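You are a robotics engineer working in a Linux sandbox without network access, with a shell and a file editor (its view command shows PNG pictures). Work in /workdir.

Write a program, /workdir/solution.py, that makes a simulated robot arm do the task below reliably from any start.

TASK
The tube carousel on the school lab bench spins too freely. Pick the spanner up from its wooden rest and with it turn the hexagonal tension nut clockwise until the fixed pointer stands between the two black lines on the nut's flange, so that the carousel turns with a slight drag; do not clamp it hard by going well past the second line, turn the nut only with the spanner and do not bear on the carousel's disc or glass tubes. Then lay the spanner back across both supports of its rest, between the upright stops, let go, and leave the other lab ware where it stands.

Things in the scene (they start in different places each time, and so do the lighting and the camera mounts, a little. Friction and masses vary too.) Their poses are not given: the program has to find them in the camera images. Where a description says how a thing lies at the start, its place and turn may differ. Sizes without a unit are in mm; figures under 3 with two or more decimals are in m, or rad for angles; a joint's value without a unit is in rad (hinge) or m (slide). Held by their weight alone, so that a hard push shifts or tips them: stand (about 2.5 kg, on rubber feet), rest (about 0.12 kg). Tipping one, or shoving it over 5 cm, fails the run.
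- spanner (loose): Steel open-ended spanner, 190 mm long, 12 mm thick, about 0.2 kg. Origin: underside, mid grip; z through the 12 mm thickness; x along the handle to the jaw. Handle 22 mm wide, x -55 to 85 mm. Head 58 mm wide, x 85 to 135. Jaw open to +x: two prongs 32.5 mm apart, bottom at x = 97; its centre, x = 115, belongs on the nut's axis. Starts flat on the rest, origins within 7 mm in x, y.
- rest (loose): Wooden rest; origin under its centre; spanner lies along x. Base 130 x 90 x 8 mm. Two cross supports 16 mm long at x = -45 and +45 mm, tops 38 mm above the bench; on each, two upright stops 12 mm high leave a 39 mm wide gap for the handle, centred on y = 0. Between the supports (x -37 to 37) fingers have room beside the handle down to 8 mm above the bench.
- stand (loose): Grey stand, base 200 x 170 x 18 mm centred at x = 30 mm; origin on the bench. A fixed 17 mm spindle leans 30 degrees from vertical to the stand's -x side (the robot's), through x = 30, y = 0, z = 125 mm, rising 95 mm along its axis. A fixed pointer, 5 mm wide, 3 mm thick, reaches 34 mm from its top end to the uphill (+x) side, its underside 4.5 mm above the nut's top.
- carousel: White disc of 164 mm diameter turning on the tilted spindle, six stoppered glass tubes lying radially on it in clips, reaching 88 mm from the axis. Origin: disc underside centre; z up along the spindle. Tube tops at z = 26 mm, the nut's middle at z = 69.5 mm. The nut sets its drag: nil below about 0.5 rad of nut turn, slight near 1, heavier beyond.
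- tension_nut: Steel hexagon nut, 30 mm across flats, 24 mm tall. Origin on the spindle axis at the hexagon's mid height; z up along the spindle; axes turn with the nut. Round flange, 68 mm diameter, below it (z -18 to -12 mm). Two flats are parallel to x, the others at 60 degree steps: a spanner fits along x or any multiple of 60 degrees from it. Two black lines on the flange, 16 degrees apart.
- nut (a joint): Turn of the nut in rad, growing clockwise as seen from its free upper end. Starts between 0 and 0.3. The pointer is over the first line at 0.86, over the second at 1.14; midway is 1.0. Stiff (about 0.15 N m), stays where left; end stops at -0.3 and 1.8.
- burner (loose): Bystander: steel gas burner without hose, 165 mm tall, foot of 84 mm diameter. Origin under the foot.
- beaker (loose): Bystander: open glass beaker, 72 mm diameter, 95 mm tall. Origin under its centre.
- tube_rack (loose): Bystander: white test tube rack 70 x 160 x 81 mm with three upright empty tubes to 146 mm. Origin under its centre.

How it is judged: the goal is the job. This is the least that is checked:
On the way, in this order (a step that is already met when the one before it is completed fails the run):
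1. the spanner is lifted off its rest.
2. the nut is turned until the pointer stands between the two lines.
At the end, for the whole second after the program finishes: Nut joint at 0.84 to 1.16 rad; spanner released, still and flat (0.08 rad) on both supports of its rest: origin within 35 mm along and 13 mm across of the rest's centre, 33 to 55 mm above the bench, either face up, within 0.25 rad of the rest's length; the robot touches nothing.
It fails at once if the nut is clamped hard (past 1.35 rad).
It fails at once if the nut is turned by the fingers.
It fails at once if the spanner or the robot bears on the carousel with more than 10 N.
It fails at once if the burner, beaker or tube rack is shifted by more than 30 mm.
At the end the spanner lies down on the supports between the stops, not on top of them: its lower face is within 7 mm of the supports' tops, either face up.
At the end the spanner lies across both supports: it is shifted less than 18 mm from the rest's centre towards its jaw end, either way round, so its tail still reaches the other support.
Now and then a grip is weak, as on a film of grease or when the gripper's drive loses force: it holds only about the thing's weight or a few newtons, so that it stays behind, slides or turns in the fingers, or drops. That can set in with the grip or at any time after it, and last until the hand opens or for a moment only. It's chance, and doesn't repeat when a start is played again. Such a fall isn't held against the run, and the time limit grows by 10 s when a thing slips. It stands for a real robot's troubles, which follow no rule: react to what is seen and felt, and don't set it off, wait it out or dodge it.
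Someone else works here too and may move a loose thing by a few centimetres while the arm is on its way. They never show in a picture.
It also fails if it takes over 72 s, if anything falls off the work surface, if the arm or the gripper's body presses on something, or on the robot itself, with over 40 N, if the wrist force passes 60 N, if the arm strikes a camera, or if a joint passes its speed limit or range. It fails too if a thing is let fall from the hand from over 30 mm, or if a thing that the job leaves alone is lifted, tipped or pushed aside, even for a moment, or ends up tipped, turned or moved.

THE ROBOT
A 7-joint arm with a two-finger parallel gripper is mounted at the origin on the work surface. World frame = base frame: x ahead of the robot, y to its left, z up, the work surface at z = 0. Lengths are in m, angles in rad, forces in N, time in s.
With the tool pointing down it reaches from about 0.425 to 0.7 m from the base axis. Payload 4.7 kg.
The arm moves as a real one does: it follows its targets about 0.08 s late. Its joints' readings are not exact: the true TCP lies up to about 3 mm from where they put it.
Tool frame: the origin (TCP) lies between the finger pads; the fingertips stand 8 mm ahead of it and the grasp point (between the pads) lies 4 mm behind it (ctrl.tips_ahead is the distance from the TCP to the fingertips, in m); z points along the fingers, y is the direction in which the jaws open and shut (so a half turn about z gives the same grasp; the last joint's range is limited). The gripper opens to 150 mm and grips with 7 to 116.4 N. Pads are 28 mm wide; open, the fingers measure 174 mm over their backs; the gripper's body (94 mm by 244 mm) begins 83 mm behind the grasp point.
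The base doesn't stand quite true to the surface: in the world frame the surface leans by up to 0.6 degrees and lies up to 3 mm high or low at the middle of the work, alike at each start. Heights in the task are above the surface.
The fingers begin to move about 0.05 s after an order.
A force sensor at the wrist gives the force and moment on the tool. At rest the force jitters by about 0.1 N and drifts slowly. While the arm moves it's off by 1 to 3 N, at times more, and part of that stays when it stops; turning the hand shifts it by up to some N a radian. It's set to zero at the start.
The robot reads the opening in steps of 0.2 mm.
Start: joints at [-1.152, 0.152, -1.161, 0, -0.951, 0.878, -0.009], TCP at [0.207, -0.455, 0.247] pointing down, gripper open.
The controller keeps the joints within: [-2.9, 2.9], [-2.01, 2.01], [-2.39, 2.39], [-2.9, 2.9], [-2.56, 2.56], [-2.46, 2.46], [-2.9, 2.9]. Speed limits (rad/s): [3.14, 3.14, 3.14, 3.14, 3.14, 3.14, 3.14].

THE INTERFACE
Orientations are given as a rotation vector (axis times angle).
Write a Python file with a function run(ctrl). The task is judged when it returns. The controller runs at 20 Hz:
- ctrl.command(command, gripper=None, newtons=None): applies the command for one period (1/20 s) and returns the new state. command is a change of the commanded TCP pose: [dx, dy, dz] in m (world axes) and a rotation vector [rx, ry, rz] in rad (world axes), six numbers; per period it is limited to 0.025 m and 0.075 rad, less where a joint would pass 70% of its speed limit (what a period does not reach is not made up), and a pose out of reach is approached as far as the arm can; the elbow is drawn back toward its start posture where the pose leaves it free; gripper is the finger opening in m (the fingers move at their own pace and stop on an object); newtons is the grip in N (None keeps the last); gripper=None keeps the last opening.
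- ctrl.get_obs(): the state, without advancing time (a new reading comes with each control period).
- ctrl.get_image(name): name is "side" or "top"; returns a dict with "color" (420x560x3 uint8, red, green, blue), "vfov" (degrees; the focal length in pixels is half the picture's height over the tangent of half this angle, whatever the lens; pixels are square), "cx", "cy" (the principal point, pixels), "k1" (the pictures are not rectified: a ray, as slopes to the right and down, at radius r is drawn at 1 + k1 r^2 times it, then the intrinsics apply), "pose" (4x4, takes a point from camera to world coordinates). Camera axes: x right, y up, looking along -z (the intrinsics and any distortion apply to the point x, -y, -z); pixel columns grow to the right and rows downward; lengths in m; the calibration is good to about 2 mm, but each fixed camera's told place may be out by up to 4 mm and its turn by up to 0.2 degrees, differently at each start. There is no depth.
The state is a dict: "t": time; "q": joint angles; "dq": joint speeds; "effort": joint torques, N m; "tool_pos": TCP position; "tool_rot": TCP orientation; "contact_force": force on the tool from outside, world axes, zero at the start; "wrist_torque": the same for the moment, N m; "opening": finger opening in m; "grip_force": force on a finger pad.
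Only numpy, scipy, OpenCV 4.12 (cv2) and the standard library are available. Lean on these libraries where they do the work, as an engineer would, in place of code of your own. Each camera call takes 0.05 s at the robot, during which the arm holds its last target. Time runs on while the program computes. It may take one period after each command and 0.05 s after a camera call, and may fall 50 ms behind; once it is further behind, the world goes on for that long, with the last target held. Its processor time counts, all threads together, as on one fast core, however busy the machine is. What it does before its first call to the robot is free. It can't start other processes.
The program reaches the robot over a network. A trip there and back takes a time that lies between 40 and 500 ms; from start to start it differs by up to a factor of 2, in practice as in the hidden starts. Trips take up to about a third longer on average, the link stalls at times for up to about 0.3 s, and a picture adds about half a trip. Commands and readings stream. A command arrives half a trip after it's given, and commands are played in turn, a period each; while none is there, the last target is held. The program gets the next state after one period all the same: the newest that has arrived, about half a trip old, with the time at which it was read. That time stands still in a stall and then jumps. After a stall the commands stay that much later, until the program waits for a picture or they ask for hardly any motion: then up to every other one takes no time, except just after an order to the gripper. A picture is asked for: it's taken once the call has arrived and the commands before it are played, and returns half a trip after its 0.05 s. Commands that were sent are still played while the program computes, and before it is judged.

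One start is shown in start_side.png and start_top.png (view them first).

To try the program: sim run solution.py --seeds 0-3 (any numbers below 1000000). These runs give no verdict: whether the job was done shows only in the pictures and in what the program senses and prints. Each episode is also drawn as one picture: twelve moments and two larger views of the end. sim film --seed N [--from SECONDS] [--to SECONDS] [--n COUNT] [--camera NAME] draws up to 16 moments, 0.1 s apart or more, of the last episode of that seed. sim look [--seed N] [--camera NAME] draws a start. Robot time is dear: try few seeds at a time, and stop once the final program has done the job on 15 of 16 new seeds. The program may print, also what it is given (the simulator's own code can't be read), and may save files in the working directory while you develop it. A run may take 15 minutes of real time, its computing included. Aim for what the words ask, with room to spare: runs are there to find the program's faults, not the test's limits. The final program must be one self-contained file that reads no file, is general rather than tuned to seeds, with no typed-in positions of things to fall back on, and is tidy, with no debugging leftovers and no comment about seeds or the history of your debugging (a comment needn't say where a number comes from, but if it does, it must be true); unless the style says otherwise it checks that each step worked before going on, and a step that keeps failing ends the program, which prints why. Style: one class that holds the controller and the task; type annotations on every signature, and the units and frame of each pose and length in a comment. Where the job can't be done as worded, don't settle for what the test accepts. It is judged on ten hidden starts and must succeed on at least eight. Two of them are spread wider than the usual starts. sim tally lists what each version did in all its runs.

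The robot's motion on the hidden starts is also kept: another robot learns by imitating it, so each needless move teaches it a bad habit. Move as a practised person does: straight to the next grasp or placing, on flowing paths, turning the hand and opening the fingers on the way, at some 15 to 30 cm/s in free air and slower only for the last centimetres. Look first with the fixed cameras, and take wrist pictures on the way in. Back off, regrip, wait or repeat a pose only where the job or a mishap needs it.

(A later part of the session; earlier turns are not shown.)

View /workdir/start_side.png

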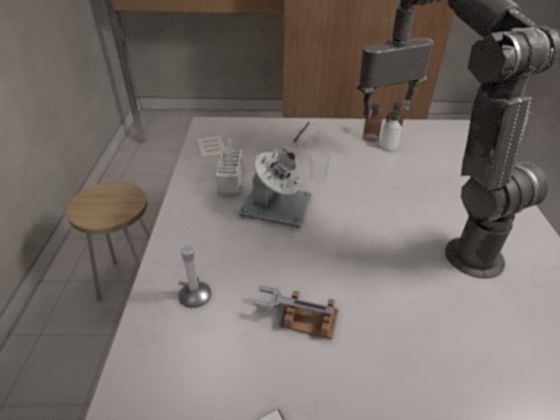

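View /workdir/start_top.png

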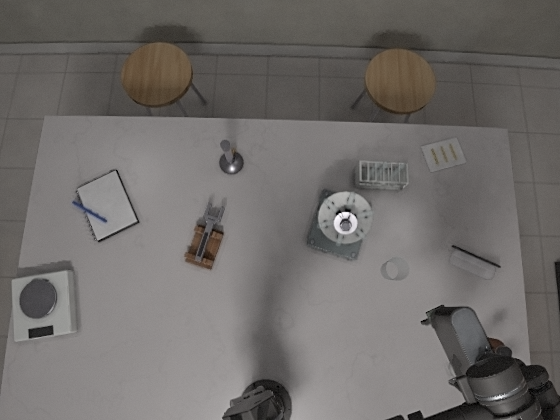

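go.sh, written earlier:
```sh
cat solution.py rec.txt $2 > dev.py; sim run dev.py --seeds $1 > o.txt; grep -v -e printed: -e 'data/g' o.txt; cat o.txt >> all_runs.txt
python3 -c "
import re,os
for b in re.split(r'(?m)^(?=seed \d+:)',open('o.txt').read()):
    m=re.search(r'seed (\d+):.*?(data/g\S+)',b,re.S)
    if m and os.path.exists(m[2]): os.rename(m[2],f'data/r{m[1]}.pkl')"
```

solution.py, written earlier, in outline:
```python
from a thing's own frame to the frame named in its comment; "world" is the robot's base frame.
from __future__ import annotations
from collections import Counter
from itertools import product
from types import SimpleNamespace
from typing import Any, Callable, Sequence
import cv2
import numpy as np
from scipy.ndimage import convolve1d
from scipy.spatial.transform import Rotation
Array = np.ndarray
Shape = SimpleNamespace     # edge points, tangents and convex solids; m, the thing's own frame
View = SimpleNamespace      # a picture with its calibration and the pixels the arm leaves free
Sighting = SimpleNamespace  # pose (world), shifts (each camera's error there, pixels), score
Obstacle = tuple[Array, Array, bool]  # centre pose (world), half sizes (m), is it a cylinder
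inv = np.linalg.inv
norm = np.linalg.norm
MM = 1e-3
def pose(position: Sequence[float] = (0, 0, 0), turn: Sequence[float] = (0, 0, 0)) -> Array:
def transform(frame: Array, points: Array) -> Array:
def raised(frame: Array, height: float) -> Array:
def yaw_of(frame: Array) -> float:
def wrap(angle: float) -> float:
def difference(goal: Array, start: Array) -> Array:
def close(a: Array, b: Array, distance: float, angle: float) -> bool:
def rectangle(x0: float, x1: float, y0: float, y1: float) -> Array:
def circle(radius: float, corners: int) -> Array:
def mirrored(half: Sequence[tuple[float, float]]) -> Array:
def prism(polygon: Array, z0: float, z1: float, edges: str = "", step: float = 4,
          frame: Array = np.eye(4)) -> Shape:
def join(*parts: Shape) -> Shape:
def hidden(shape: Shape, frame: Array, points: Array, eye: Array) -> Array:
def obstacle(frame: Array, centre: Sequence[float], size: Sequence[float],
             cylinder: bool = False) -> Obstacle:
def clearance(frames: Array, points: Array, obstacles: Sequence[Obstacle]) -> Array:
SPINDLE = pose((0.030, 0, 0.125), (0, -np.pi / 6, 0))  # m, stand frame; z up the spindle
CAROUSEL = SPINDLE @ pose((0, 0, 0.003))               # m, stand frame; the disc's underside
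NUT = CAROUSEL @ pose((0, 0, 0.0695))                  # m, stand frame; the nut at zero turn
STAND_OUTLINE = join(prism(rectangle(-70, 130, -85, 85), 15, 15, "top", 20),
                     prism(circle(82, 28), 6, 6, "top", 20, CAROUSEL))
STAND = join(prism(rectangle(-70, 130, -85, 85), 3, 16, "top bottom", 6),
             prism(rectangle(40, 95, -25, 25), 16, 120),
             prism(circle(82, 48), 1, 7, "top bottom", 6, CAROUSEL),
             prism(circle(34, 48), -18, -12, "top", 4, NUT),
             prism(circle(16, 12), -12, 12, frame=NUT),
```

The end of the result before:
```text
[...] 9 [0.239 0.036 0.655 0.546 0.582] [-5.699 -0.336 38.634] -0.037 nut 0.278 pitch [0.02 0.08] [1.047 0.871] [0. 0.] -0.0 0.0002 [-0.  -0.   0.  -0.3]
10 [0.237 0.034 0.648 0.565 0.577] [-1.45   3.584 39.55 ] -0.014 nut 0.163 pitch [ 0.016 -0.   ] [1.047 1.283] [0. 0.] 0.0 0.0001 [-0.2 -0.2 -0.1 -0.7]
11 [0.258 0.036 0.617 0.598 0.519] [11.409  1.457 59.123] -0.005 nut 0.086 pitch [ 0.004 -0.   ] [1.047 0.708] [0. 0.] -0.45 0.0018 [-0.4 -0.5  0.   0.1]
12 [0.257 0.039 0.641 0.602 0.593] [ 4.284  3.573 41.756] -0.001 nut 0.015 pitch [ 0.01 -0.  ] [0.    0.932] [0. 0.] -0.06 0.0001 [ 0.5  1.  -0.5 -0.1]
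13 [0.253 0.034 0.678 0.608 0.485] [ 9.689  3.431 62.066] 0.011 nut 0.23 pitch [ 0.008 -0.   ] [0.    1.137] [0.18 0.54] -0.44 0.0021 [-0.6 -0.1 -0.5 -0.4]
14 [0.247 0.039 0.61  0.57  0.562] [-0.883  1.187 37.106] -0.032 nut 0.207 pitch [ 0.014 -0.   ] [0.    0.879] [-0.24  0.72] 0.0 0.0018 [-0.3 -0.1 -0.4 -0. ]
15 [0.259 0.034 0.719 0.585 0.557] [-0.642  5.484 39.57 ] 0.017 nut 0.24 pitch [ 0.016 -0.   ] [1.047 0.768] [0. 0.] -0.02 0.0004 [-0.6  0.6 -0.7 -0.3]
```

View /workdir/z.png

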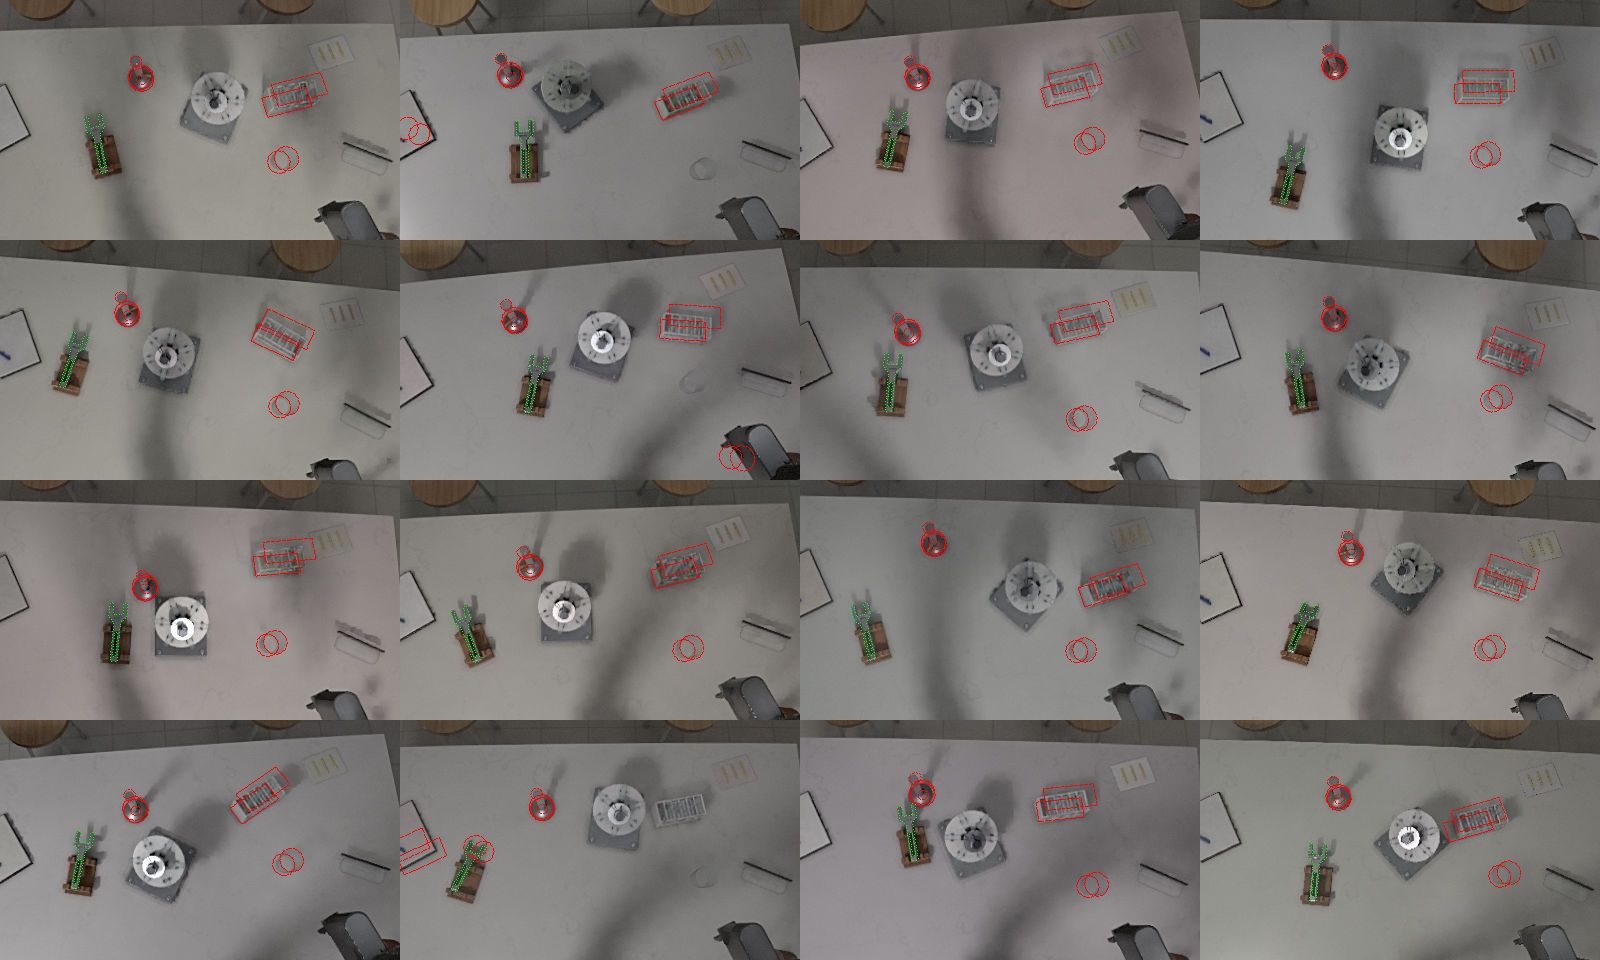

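```bash
cd /workdir; cat > t6.py <<'E'
import solution as S, pickle, numpy as np, cv2, time
from solution import *
np.set_printoptions(suppress=True,linewidth=200,precision=2)
cv2.setNumThreads(1)
class C:
    def __init__(s,d): s.d=d
    def get_obs(s): return s.d['obs']
    def get_image(s,n): return dict(s.d['ims'])[n]
K=[]
for s in range(16):
    k=NutTask(C(pickle.load(open(f'data/s{s}.pkl','rb'))));k.survey()
    if s not in(11,12,13):K.append(k)
def tv(V,f): return [View(**{**vars(v),'colour':f(v).astype(np.float32)}) for v in V]
F=dict(rgb=lambda v:v.colour,lin=lambda v:(v.colour/128)**2.2*64,wood=lambda v:np.dstack([v.channels['wood']*120]*3),rb=lambda v:np.dstack([(v.colour[...,0]-v.colour[...,2])*1.5]*3),blue=lambda v:np.dstack([v.colour[...,2]*1.6-v.colour[...,0]*1.1]*3))
for a,b in(('rgb','rgb'),('lin','lin'),('wood','rgb'),('rb','rgb'),('blue','rgb')):
    Z=[];D=[];Q=[];Y=[]
    for k in K:
        r=fit(tv(k.views,F[a]),REST,k.rest.pose,ON_BENCH,None,[(SPANNER,k.spanner)])
        st=fit(tv(k.views,F[b]),STAND,k.stand.pose,ON_BENCH)
        p=best_of([fit(tv(k.views,F[b]),SPANNER,raised(k.spanner,z),ON_REST,r.shifts,[(REST,r.pose)]) for z in(-.004,0,.004)])
        l=inv(r.pose)@p.pose@pose((.04,0,0));Z.append(l[2,3]*1e3);D.append((r.shifts-st.shifts).ravel());Q.append((r.score,p.score,st.score));Y.append(yaw_of(l))
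    print(a,b,np.array(Z).round(1),np.mean(Z).round(2),np.std(Z).round(2),np.mean(D,0),np.std(D,0),np.mean(Q,0),np.mean(Y).round(3),np.std(Y).round(3))
E
OMP_NUM_THREADS=1 python3 t6.py
```

```bash
cd /workdir; bash go.sh 0-2
```

```text
rgb rgb [38.1 42.3 40.  37.  41.2 38.6 37.7 38.4 37.4 38.7 39.9 37.2 38.8] 38.87 1.53 [-0.15  0.12 -0.46 -0.21] [0.21 0.29 0.78 0.31] [0.61 0.58 0.65] -0.012 0.018
lin lin [39.5 42.3 40.7 40.8 41.2 38.4 44.4 38.8 43.7 38.8 40.  37.6 38.9] 40.41 1.99 [-0.4   0.45 -0.11 -0.28] [0.26 0.59 0.51 0.34] [0.53 0.55 0.61] -0.017 0.018
wood rgb [37.7 40.7 38.8 36.6 38.8 37.1 37.  36.1 36.3 37.5 38.9 35.9 38.5] 37.69 1.35 [ 0.24  0.17 -1.42 -0.27] [0.29 0.33 0.8  0.32] [0.48 0.58 0.65] -0.006 0.017
rb rgb [36.8 41.7 36.9 35.7 36.  37.5 37.9 35.9 36.1 35.9 36.8 38.4 38. ] 37.22 1.55 [ 0.06 -0.01 -0.99 -0.17] [0.29 0.26 0.51 0.26] [0.49 0.58 0.65] -0.013 0.018
blue rgb [37.7 41.9 39.4 37.9 40.6 37.5 41.9 38.3 37.2 37.9 39.7 36.5 38.3] 38.83 1.66 [-0.1   0.09 -0.39 -0.15] [0.23 0.39 0.8  0.27] [0.54 0.58 0.65] -0.011 0.016
```

```text
seed 0: ran (25.22 s, 1.76 s of it while the program computed)
  peaks (forces smoothed over 0.04 s; joint_speed as a share of its limit): {'wrist_N': 10.66, 'joint_speed': 0.55}
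      0.0-  0.3 survey None  nut 0.200 []
      0.3-  3.9 travel True dF 7.3 q3 -1.62 op 55.9 gf 0
      4.2-  4.2 find_loose_spanner True [-0.162  1.498 36.022] [ 0.     0.028 -0.041] sc 0.53
      4.2-  5.5 descend True dF 3.9 q3 -1.41 op 55.9 gf 0
      5.5-  5.8 close_fingers True dF 2.5 q3 -1.41 op 21.5 gf 79
      6.9-  6.9 measure_grasp None [17.209 -2.47   1.114] [0.012 0.015 0.002] sc 0.48
      0.3-  6.9 pick_up None dF 7.6 q3 -1.62 op 21.5 gf 79
      6.9-  9.4 travel True dF 5.6 q3 -1.92 op 21.5 gf 79
      9.8-  9.8 measure_grasp None [15.787 -0.615 -3.271] [-0.003 -0.018 -0.002] sc 0.59
      9.8- 12.9 engage True dF 3.2 q3 -1.93 op 21.5 gf 79 nut-in-jaw [1.662 0.425 0.594]
     12.9- 15.4 turn_nut True dF 6.7 q3 -1.92 op 21.5 gf 79 nut 1.012 [1.047] nut-in-jaw [-3.061  2.754  0.145]
     15.4- 16.9 withdraw None dF 6.5 q3 -2.07 op 21.5 gf 79
     17.3- 17.3 measure_grasp None [15.04  -3.714  1.024] [-0.015  0.022 -0.008] sc 0.57
      6.9- 17.3 set_nut None dF 7.4 q3 -2.07 op 21.5 gf 79 nut 0.965 [] read 0.9652742940324583
     17.3- 19.1 travel True dF 11.2 q3 -2.07 op 21.5 gf 79
     19.5- 19.5 measure_grasp None [17.938  1.651  4.407] [0.003 0.005 0.008] sc 0.50
     19.5- 21.5 descend True dF 10.2 q3 -1.46 op 21.5 gf 80
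     23.0- 23.0 find_loose_spanner True [-6.269 -1.286 35.867] [ 0.001  0.014 -0.034] sc 0.49
     21.5- 23.0 let_go None dF 11.6 q3 -1.46 op 55.9 gf 0
     17.3- 23.0 lay_back None dF 11.6 q3 -2.07 op 55.9 gf 0
    Done: the nut stands at 0.97 rad and the spanner is on its rest.
seed 1: stopped at 13.56 s: the arm or the gripper's body pressed on something with over 40 N (gripper body/arm wrist3 on stand_c4) (13.56 s, 3.41 s of it while the program computed)
  peaks (forces smoothed over 0.04 s; joint_speed as a share of its limit): {'wrist_N': 44.14, 'joint_speed': 0.3}
      0.0-  0.4 survey None  nut 0.285 []
      0.4-  3.7 travel True dF 5.5 q3 -1.59 op 55.9 gf 0
      4.2-  4.2 find_loose_spanner True [ 118.637 -167.044   -4.715] [ 0.086  0.016 -0.767] sc 0.49
      4.2-  7.1 travel False dF 38.0 q3 -1.43 op 55.9 gf 9
      0.4-  7.5 pick_up the hand met something on its way dF 38.9 q3 -1.59 op 55.9 gf 2
    pick_up: the hand met something on its way
      7.5-  7.5 find_loose_spanner True [-1.168 -1.925 45.953] [-0.002  0.124 -0.096] sc 0.45
      7.5- 10.1 travel True dF 13.4 q3 -1.32 op 55.9 gf 0
     10.5- 10.5 find_loose_spanner True [ 140.682 -193.663   -1.717] [ 0.105 -0.067 -0.965] sc 0.55
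seed 2: stopped at 21.78 s: the force at the wrist passed 60 N (21.78 s, 4.47 s of it while the program computed)
  peaks (forces smoothed over 0.04 s; joint_speed as a share of its limit): {'wrist_N': 60.88, 'joint_speed': 0.36}
      0.0-  0.4 survey None  nut 0.092 []
      0.4-  4.2 travel True dF 5.1 q3 -1.58 op 55.9 gf 0
      4.6-  4.6 find_loose_spanner True [-4.318  0.108 39.242] [-0.006 -0.009 -0.004] sc 0.51
      4.6-  6.9 descend False dF 24.2 q3 -1.24 op 56.1 gf 17
      8.0-  8.0 track_rest None MOVED [ 3.394 -0.557  0.151 -2.702 -0.461 17.883] 0.56 0.65
      8.0-  8.0 find_loose_spanner True [-5.38  -3.678 38.798] [-0.003 -0.022 -0.041] sc 0.52
      6.9-  8.0 let_go None dF 31.9 q3 -1.24 op 56.1 gf 8
      0.4-  8.0 pick_up the fingers met something above the handle dF 23.2 q3 -1.58 op 56.1 gf 8
    pick_up: the fingers met something above the handle
      8.0-  8.7 travel True dF 4.1 q3 -1.24 op 56.1 gf 7
      9.1-  9.1 find_loose_spanner False [-5.38  -3.678 38.798] [-0.003 -0.022 -0.041] sc 0.40
      9.1- 11.8 travel True dF 6.0 q3 -1.34 op 56.5 gf 19
     12.2- 12.2 find_loose_spanner False [-5.38  -3.678 38.798] [-0.003 -0.022 -0.041] sc 0.41
      9.1- 12.2 stand_back None dF 6.0 q3 -1.34 op 56.5 gf 19
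      8.0- 12.2 pick_up the spanner is not where it was dF 6.7 q3 -1.34 op 56.5 gf 19
    pick_up: the spanner is not where it was
     12.2- 15.0 travel True dF 11.3 q3 -1.35 op 56.3 gf 14
     15.4- 15.4 track_rest None MOVED [   3.331  -22.048   -0.483   -0.053   -1.276 -378.383] 0.45 0.65
     15.4- 15.4 find_loose_spanner True [231.608 -73.672  -5.27 ] [-0.05  -0.337 -2.667] sc 0.42
seed 0 drawn, picture: /workdir/pics/film_35_0.png
seed 1 drawn, picture: /workdir/pics/film_35_1.png
seed 2 drawn, picture: /workdir/pics/film_35_2.png
3 run
```

View /workdir/pics/film_35_2.png

```bash
cd /workdir; cat > show.py <<'E'
import sys,pickle,cv2,numpy as np
from solution import *
np.set_printoptions(suppress=True,linewidth=200,precision=3);cv2.setNumThreads(1)
def looks(s):
    L,IM=pickle.load(open(f'data/r{s}.pkl','rb'));out=[]
    for i in range(0,len(IM)-1,2):
        o=IM[i+1][3];out.append((IM[i][0],[make_view(IM[i+j][2],o) for j in(0,1)],o,IM[i][4],IM[min(i+2,len(IM)-1)][4]))
    return out
def task(lk):
    class C:
        def get_obs(s): return lk[2]
    k=NutTask(C());vars(k).update(lk[3]);k.views=lk[1];return k
def ov(v,items,c,R=60,Z=4):
    c=project(v,np.array(c)).round().astype(int)
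    im=v.colour[...,::-1].copy();im[...,0]+=25*(1-v.free)
    im=cv2.getRectSubPix(im.clip(0,255).astype(np.uint8),(2*R+1,2*R+1),(float(c[0]),float(c[1])))
    im=cv2.convertScaleAbs(cv2.resize(im,None,fx=Z,fy=Z,interpolation=cv2.INTER_CUBIC),alpha=1.3)
    for M,T,sh,col in items:
        for p in (project(v,transform(T,M.points))+sh-c+R+.5)*Z-.5: cv2.circle(im,tuple(p.round().astype(int).tolist()),1,col,-1)
    return im
if __name__=='__main__':
    I=[]
    for a in sys.argv[1:]:
        s,i=a.split(':');tag,V,o,k,k2=looks(s)[int(i)];print(a,tag,o['t'])
        if k['spanner'] is None:k=k2
        I.append(np.vstack([ov(v,[(SPANNER_OUTLINE,k['spanner'],sh,(0,0,255)),(REST_OUTLINE,k2['rest'].pose,sh,(0,255,0))],(k['spanner']@pose((.05,0,0)))[:3,3]) for v,sh in zip(V,k['rest'].shifts)]))
    cv2.imwrite('z.png',np.hstack(I))
E
python3 show.py 1:1 2:1 2:3 2:4
cat > tr.py <<'E'
import sys,pickle,numpy as np
from solution import *
np.set_printoptions(suppress=True,linewidth=200,precision=1)
L,IM=pickle.load(open(f'data/r{sys.argv[1]}.pkl','rb'))
for tag,C,o in L[::int(sys.argv[4]) if len(sys.argv)>4 else 1]:
    if float(sys.argv[2])<=o['t']<=float(sys.argv[3]):
        R=pose(turn=o['tool_rot'])[:3,:3]
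        print(tag[-1][:6],f"{o['t']:.2f}",C[:3,3]*1e3,o['tool_pos']*1e3,o['contact_force']@R,(o['wrist_torque']@R*100).round(),round(o['opening']*1e3,1),round(o['grip_force']))
E
python3 tr.py 2 4.6 7 3; python3 tr.py 0 10.5 21.6 3
```

View /workdir/z.png

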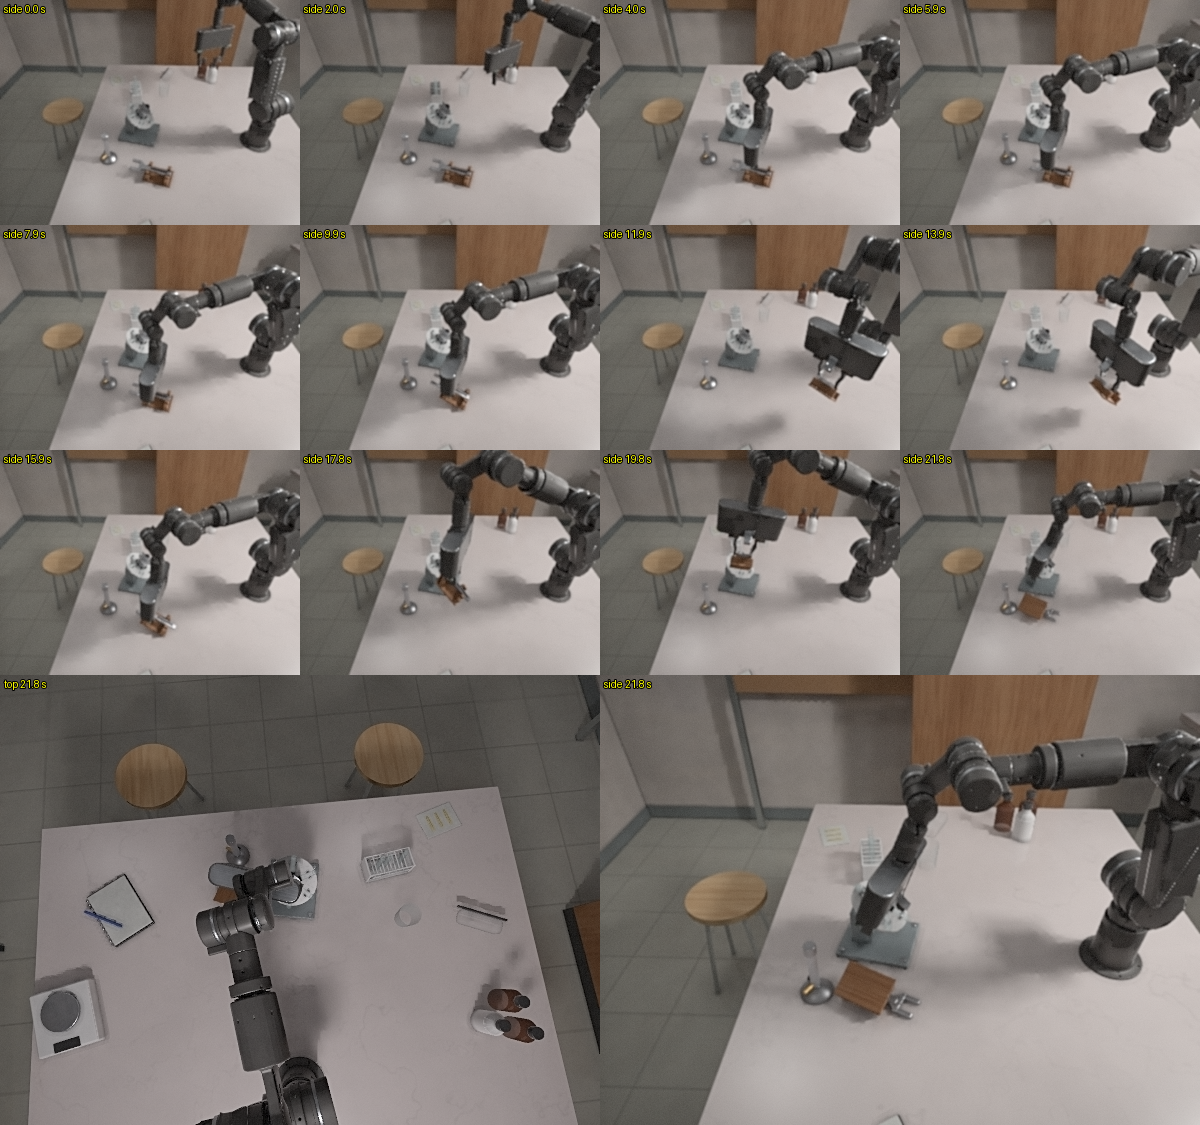

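```text
1:1 ['', 'pick_up'] 4.1583
2:1 ['', 'pick_up'] 4.6
2:3 ['', 'pick_up'] 9.075
2:4 ['', 'pick_up', 'stand_back'] 12.225
descen 5.78 [546.4 234.1  96. ] [547.5 232.3  96. ] [-0.2 -0.2 -3.1] [ 2. -0. -1.] 55.9 0
descen 5.92 [546.6 234.3  93.6] [547.5 232.3  96. ] [-0.2 -0.4 -3. ] [ 1.  1. -0.] 55.9 0
descen 6.07 [547.8 235.6  81.2] [547.6 232.4  94.3] [ 0.3 -0.5 -3.8] [2. 1. 1.] 55.9 0
descen 6.23 [548.8 236.7  66.2] [552.2 234.3  81.3] [-0.7 -0.2 -3.2] [-3. -4.  0.] 55.9 0
descen 6.38 [549.  236.9  56.1] [551.6 234.3  64.7] [-0.3 -0.6 -1.5] [ 8. -2. -0.] 55.9 0
descen 6.53 [549.  236.9  47.5] [551.  235.1  55.8] [-1.1 -0.7 -6.7] [ 7. -1. -0.] 56.1 3
descen 6.68 [549.  236.9  42.3] [550.9 235.2  49.3] [  0.4  -0.5 -13.5] [11. -0.  1.] 56.1 8
descen 6.83 [550.4 235.6  47.1] [551.  235.2  48.1] [  3.3  -3.8 -26.8] [25. 62.  1.] 56.1 17
let_go 6.98 [550.9 235.2  49.3] [551.1 235.1  48.1] [  4.7   0.4 -22.6] [-68. 105.  -1.] 56.3 16
engage 10.53 [ 490.2 -227.8  135.5] [ 486.7 -228.7  143.7] [ 1.1 -1.4  0.5] [-82.  95.  -3.] 21.5 79
engage 10.68 [ 496.2 -226.2  133.7] [ 494.2 -227.9  134.3] [ 1.5 -1.4  0.7] [-82. 100.  -4.] 21.5 79
engage 10.83 [ 500.5 -223.8  135.3] [ 499.  -223.5  130.8] [ 1.9 -0.6  0.5] [-84.  93.  -4.] 21.5 79
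engage 10.97 [ 504.7 -221.8  137.1] [ 502.5 -221.7  131.3] [ 1.7 -0.9  0.8] [-82.  97.  -3.] 21.5 79
engage 11.12 [ 507.2 -220.5  138.1] [ 508.2 -221.3  136.4] [ 1.5 -1.1 -0.1] [-79.  89.  -2.] 21.5 79
engage 11.28 [ 508.6 -219.6  138.6] [ 510.  -220.4  137.6] [ 1.9 -0.6 -0.1] [-81.  96.  -3.] 21.5 79
engage 11.43 [ 509.8 -218.7  139. ] [ 511.5 -219.7  138.5] [ 1.6 -0.6  0.7] [-82.  93.  -4.] 21.5 79
engage 11.58 [ 511.1 -217.6  139.5] [ 512.8 -218.8  139.1] [ 1.5 -0.5  0.3] [-81.  95.  -2.] 21.5 79
engage 11.72 [ 512.4 -216.7  139.9] [ 514.  -217.9  139.6] [ 1.3 -1.1  0. ] [-82.  94.  -4.] 21.5 79
engage 11.88 [ 513.8 -215.7  140.4] [ 515.3 -216.9  140. ] [ 1.9 -0.8  0.4] [-82.  94.  -5.] 21.5 79
engage 12.03 [ 516.2 -214.3  141.3] [ 516.8 -215.9  140.6] [ 1.9 -0.9  0.6] [-82.  96.  -3.] 21.5 79
engage 12.18 [ 519.2 -212.6  142.5] [ 519.5 -214.4  141.6] [ 1.6 -0.7  0.6] [-82.  96.  -2.] 21.5 79
engage 12.32 [ 522.3 -210.9  143.7] [ 522.6 -212.7  142.9] [ 1.3 -0.3  0.1] [-83.  94.  -4.] 21.5 79
engage 12.48 [ 525.4 -209.1  145. ] [ 525.9 -210.8  144.2] [ 1.3 -0.3 -0.1] [-80.  94.  -4.] 21.5 79
engage 12.63 [ 528.6 -207.5  146.2] [ 529.  -209.1  145.4] [ 1.5 -0.4 -0.3] [-80.  95.  -3.] 21.5 79
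engage 12.78 [ 531.3 -206.   147.3] [ 532.1 -207.5  146.6] [ 1.6 -0.4 -0.1] [-82.  93.  -3.] 21.5 79
engage 12.93 [ 532.4 -205.4  147.7] [ 534.5 -206.2  147.7] [ 1.3 -0.8  0.3] [-81.  92.  -2.] 21.5 79
turn_n 13.07 [ 532.2 -204.8  147.5] [ 535.  -205.8  147.8] [ 1.2 -0.8  0.5] [-80.  94.  -4.] 21.5 79
turn_n 13.23 [ 530.5 -199.5  145.4] [ 535.3 -205.   147.8] [ 1.5 -0.9  0.6] [-81. 100.  -4.] 21.5 79
turn_n 13.38 [ 528.3 -190.7  142.3] [ 534.1 -198.7  146.2] [2.5 1.7 0.9] [-112.  128.  -23.] 21.5 79
turn_n 13.53 [ 526.9 -181.3  139.4] [ 533.  -188.8  143.9] [3.  1.1 0.7] [-68. 140. -10.] 21.5 79
turn_n 13.68 [ 526.3 -171.8  136.9] [ 531.9 -180.7  141.6] [ 2.  -0.9  0.3] [-54. 151. -16.] 21.5 79
turn_n 13.82 [ 526.6 -162.3  134.9] [ 531.3 -172.4  139.4] [ 3.4 -2.   0.7] [-43. 156. -14.] 21.5 79
turn_n 13.98 [ 527.6 -152.7  133.3] [ 531.6 -162.6  137.3] [ 1.8 -1.9 -1.2] [-30. 152. -13.] 21.5 79
turn_n 14.13 [ 529.5 -143.3  132.1] [ 532.8 -153.7  135.8] [ 1.9 -1.3  0.7] [-17. 150. -12.] 21.5 79
turn_n 14.28 [ 532.2 -133.9  131.4] [ 534.6 -144.9  135.1] [ 2.1 -1.4  3. ] [ -8. 192. -14.] 21.5 79
turn_n 14.43 [ 535.6 -124.9  131.1] [ 537.  -136.1  135.1] [ 2.4 -0.9  6.5] [  7. 202. -10.] 21.5 79
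turn_n 14.57 [ 539.  -117.5  131.2] [ 540.3 -128.3  134.3] [-2.4 -2.6  3.6] [ 40. 109.  -1.] 21.5 79
turn_n 14.73 [ 541.1 -113.6  131.4] [ 543.8 -121.7  133.8] [-4.3 -2.4  1.4] [53. 47. -1.] 21.5 79
turn_n 14.88 [ 541.7 -112.5  131.5] [ 545.5 -118.8  134. ] [-4.4 -2.4  2.3] [54. 39. -0.] 21.5 79
turn_n 15.03 [ 540.9 -114.   131.4] [ 545.8 -118.2  134. ] [-4.5 -2.2  1.7] [58. 42.  1.] 21.5 79
turn_n 15.17 [ 538.4 -118.9  131.2] [ 544.8 -120.   133.5] [-0.2 -1.8 -0.9] [54. 96. 21.] 21.5 79
turn_n 15.32 [ 536.1 -123.5  131.1] [ 542.4 -125.   133.3] [ 3.8 -1.9  0.8] [ 31. 195.  12.] 21.5 79
withdr 15.47 [ 535.8 -124.2  131. ] [ 540.6 -128.2  133.6] [ 2.1 -1.8  1.3] [ 22. 179.   5.] 21.5 79
withdr 15.63 [ 534.4 -123.6  130.2] [ 540.3 -128.3  133.5] [-2.2 -5.8  3.2] [115. 104.  42.] 21.5 79
withdr 15.78 [ 528.6 -121.1  126.6] [ 538.8 -127.8  133.2] [-2.9 -4.5  1.3] [94. 76. 32.] 21.5 79
withdr 15.93 [ 521.4 -118.   122.2] [ 532.9 -124.5  129.7] [-2.9 -5.   1.3] [114.  62.  44.] 21.5 79
withdr 16.07 [ 514.2 -114.9  117.7] [ 525.9 -121.4  125.3] [-3.2 -5.2  0.6] [103.  72.  43.] 21.5 79
withdr 16.23 [ 507.  -111.8  113.3] [ 517.9 -117.8  120.4] [-2.2 -4.8  0.9] [81. 86. 36.] 21.5 79
withdr 16.38 [ 498.7 -108.3  111.5] [ 509.4 -110.6  113.9] [ 0.8 -1.3  0.7] [ -2. 129.  -1.] 21.5 79
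withdr 16.53 [ 485.5 -102.9  121.3] [ 499.4 -106.1  113.5] [ 3.6 -2.  -2.5] [ 23. 163.  -0.] 21.5 79
withdr 16.68 [470.2 -96.8 136.1] [ 490.9 -102.6  122. ] [ 1.3 -0.9  0.4] [  5. 129.  -2.] 21.5 79
withdr 16.82 [460.2 -92.8 145.8] [478.1 -97.4 135.9] [-0.3  0.  -0.8] [  1. 129.  -2.] 21.5 79
travel 17.37 [458.9 -92.3 147. ] [462.1 -91.3 147.4] [ 0.4 -0.6  0.5] [  0. 127.  -0.] 21.5 79
travel 17.53 [459.2 -90.4 147.1] [461.6 -91.8 147.2] [ 0.5 -0.4  1. ] [  2. 126.  -2.] 21.5 79
travel 17.68 [460.7 -78.  147.8] [458.2 -91.3 143.5] [ 2.3 -0.9 -0. ] [  8. 135.  -0.] 21.5 79
travel 17.82 [464.2 -48.8 148.9] [460. -76. 144.] [-1.5 -1.5  0.5] [  6. 106.  -2.] 21.5 79
travel 17.98 [469.1  -8.9 149.8] [465.7 -42.9 146.6] [ 2.9 -1.5 -0.9] [ 10. 104.  -1.] 21.5 79
travel 18.13 [474.2  32.7 150. ] [472.2  -2.5 148.1] [ 2.6 -1.7 -0.1] [-16.  87.  -2.] 21.5 79
travel 18.27 [479.3  74.3 149.7] [477.6  36.8 148.1] [ 0.5 -1.4 -0.3] [-18.  70.  -1.] 21.5 79
travel 18.38 [484.1 113.8 144.7] [481.6  64.4 147.8] [-1.2  0.  -2.2] [-20.  56.  -1.] 21.5 79
travel 18.58 [488.2 147.8 128.5] [486.6 114.1 141.6] [-0.2  0.6 -1.2] [-16.  10.   1.] 21.5 79
travel 18.73 [491.3 173.2 105.5] [489.1 139.  128.9] [-0.2 -0.4 -1. ] [-11.  16.   1.] 21.5 79
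travel 18.88 [493.  187.1  90.1] [491.8 166.4 104.3] [-0.3  1.1  0.3] [-11.   7.   0.] 21.5 79
travel 19.02 [493.5 191.   85.6] [491.9 184.   88.2] [1.8 2.7 1.6] [-48.  13.  -7.] 21.5 79
descen 19.82 [493.5 191.3  85.2] [495.9 191.5  85.6] [ 1.3 -0.6 -0.2] [1. 9. 1.] 21.5 79
descen 19.97 [494.  193.   80.8] [495.9 191.2  85.2] [ 1.  -1.1 -0.4] [3. 8. 1.] 21.5 79
descen 20.12 [494.8 196.2  70.5] [500.5 194.9  82.7] [ 0.1 -1.5 -1.9] [4. 4. 2.] 21.5 79
descen 20.26 [495.  197.1  61.7] [500.8 197.3  70.6] [ 0.7 -0.9 -0.2] [ 3. 10.  0.] 21.5 79
descen 20.43 [495.  197.1  54.3] [496.6 196.2  59.7] [ 0.8 -0.4  0.3] [5. 9. 0.] 21.5 79
descen 20.56 [495.  197.1  48.5] [497.6 196.6  53.7] [ 0.8 -0.6  0.1] [ 7. 10.  2.] 21.5 79
descen 20.71 [495.  197.1  45.4] [497.3 196.4  47.9] [ 1.  -0.8  0.8] [ 7. 13.  1.] 21.5 79
descen 20.87 [495.  197.1  43.3] [497.6 196.5  45.1] [ 1.1 -0.8 -0.1] [ 8. 13.  2.] 21.5 79
descen 21.02 [495.  197.1  41.2] [497.7 196.6  43. ] [ 1.3 -0.5 -0.3] [ 6. 13.  2.] 21.5 79
descen 21.18 [495.  197.1  39.1] [497.7 196.6  40.7] [ 1.2 -0.9 -0.4] [ 6. 15.  2.] 21.5 79
descen 21.32 [495.  197.1  38. ] [497.7 196.6  39.8] [ 1.5 -0.7 -7.5] [10. 72.  2.] 21.5 79
descen 21.47 [497.  196.7  39.3] [497.7 196.4  39.6] [  2.4  -1.  -10.3] [ 17. 103.  -4.] 21.5 80
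```

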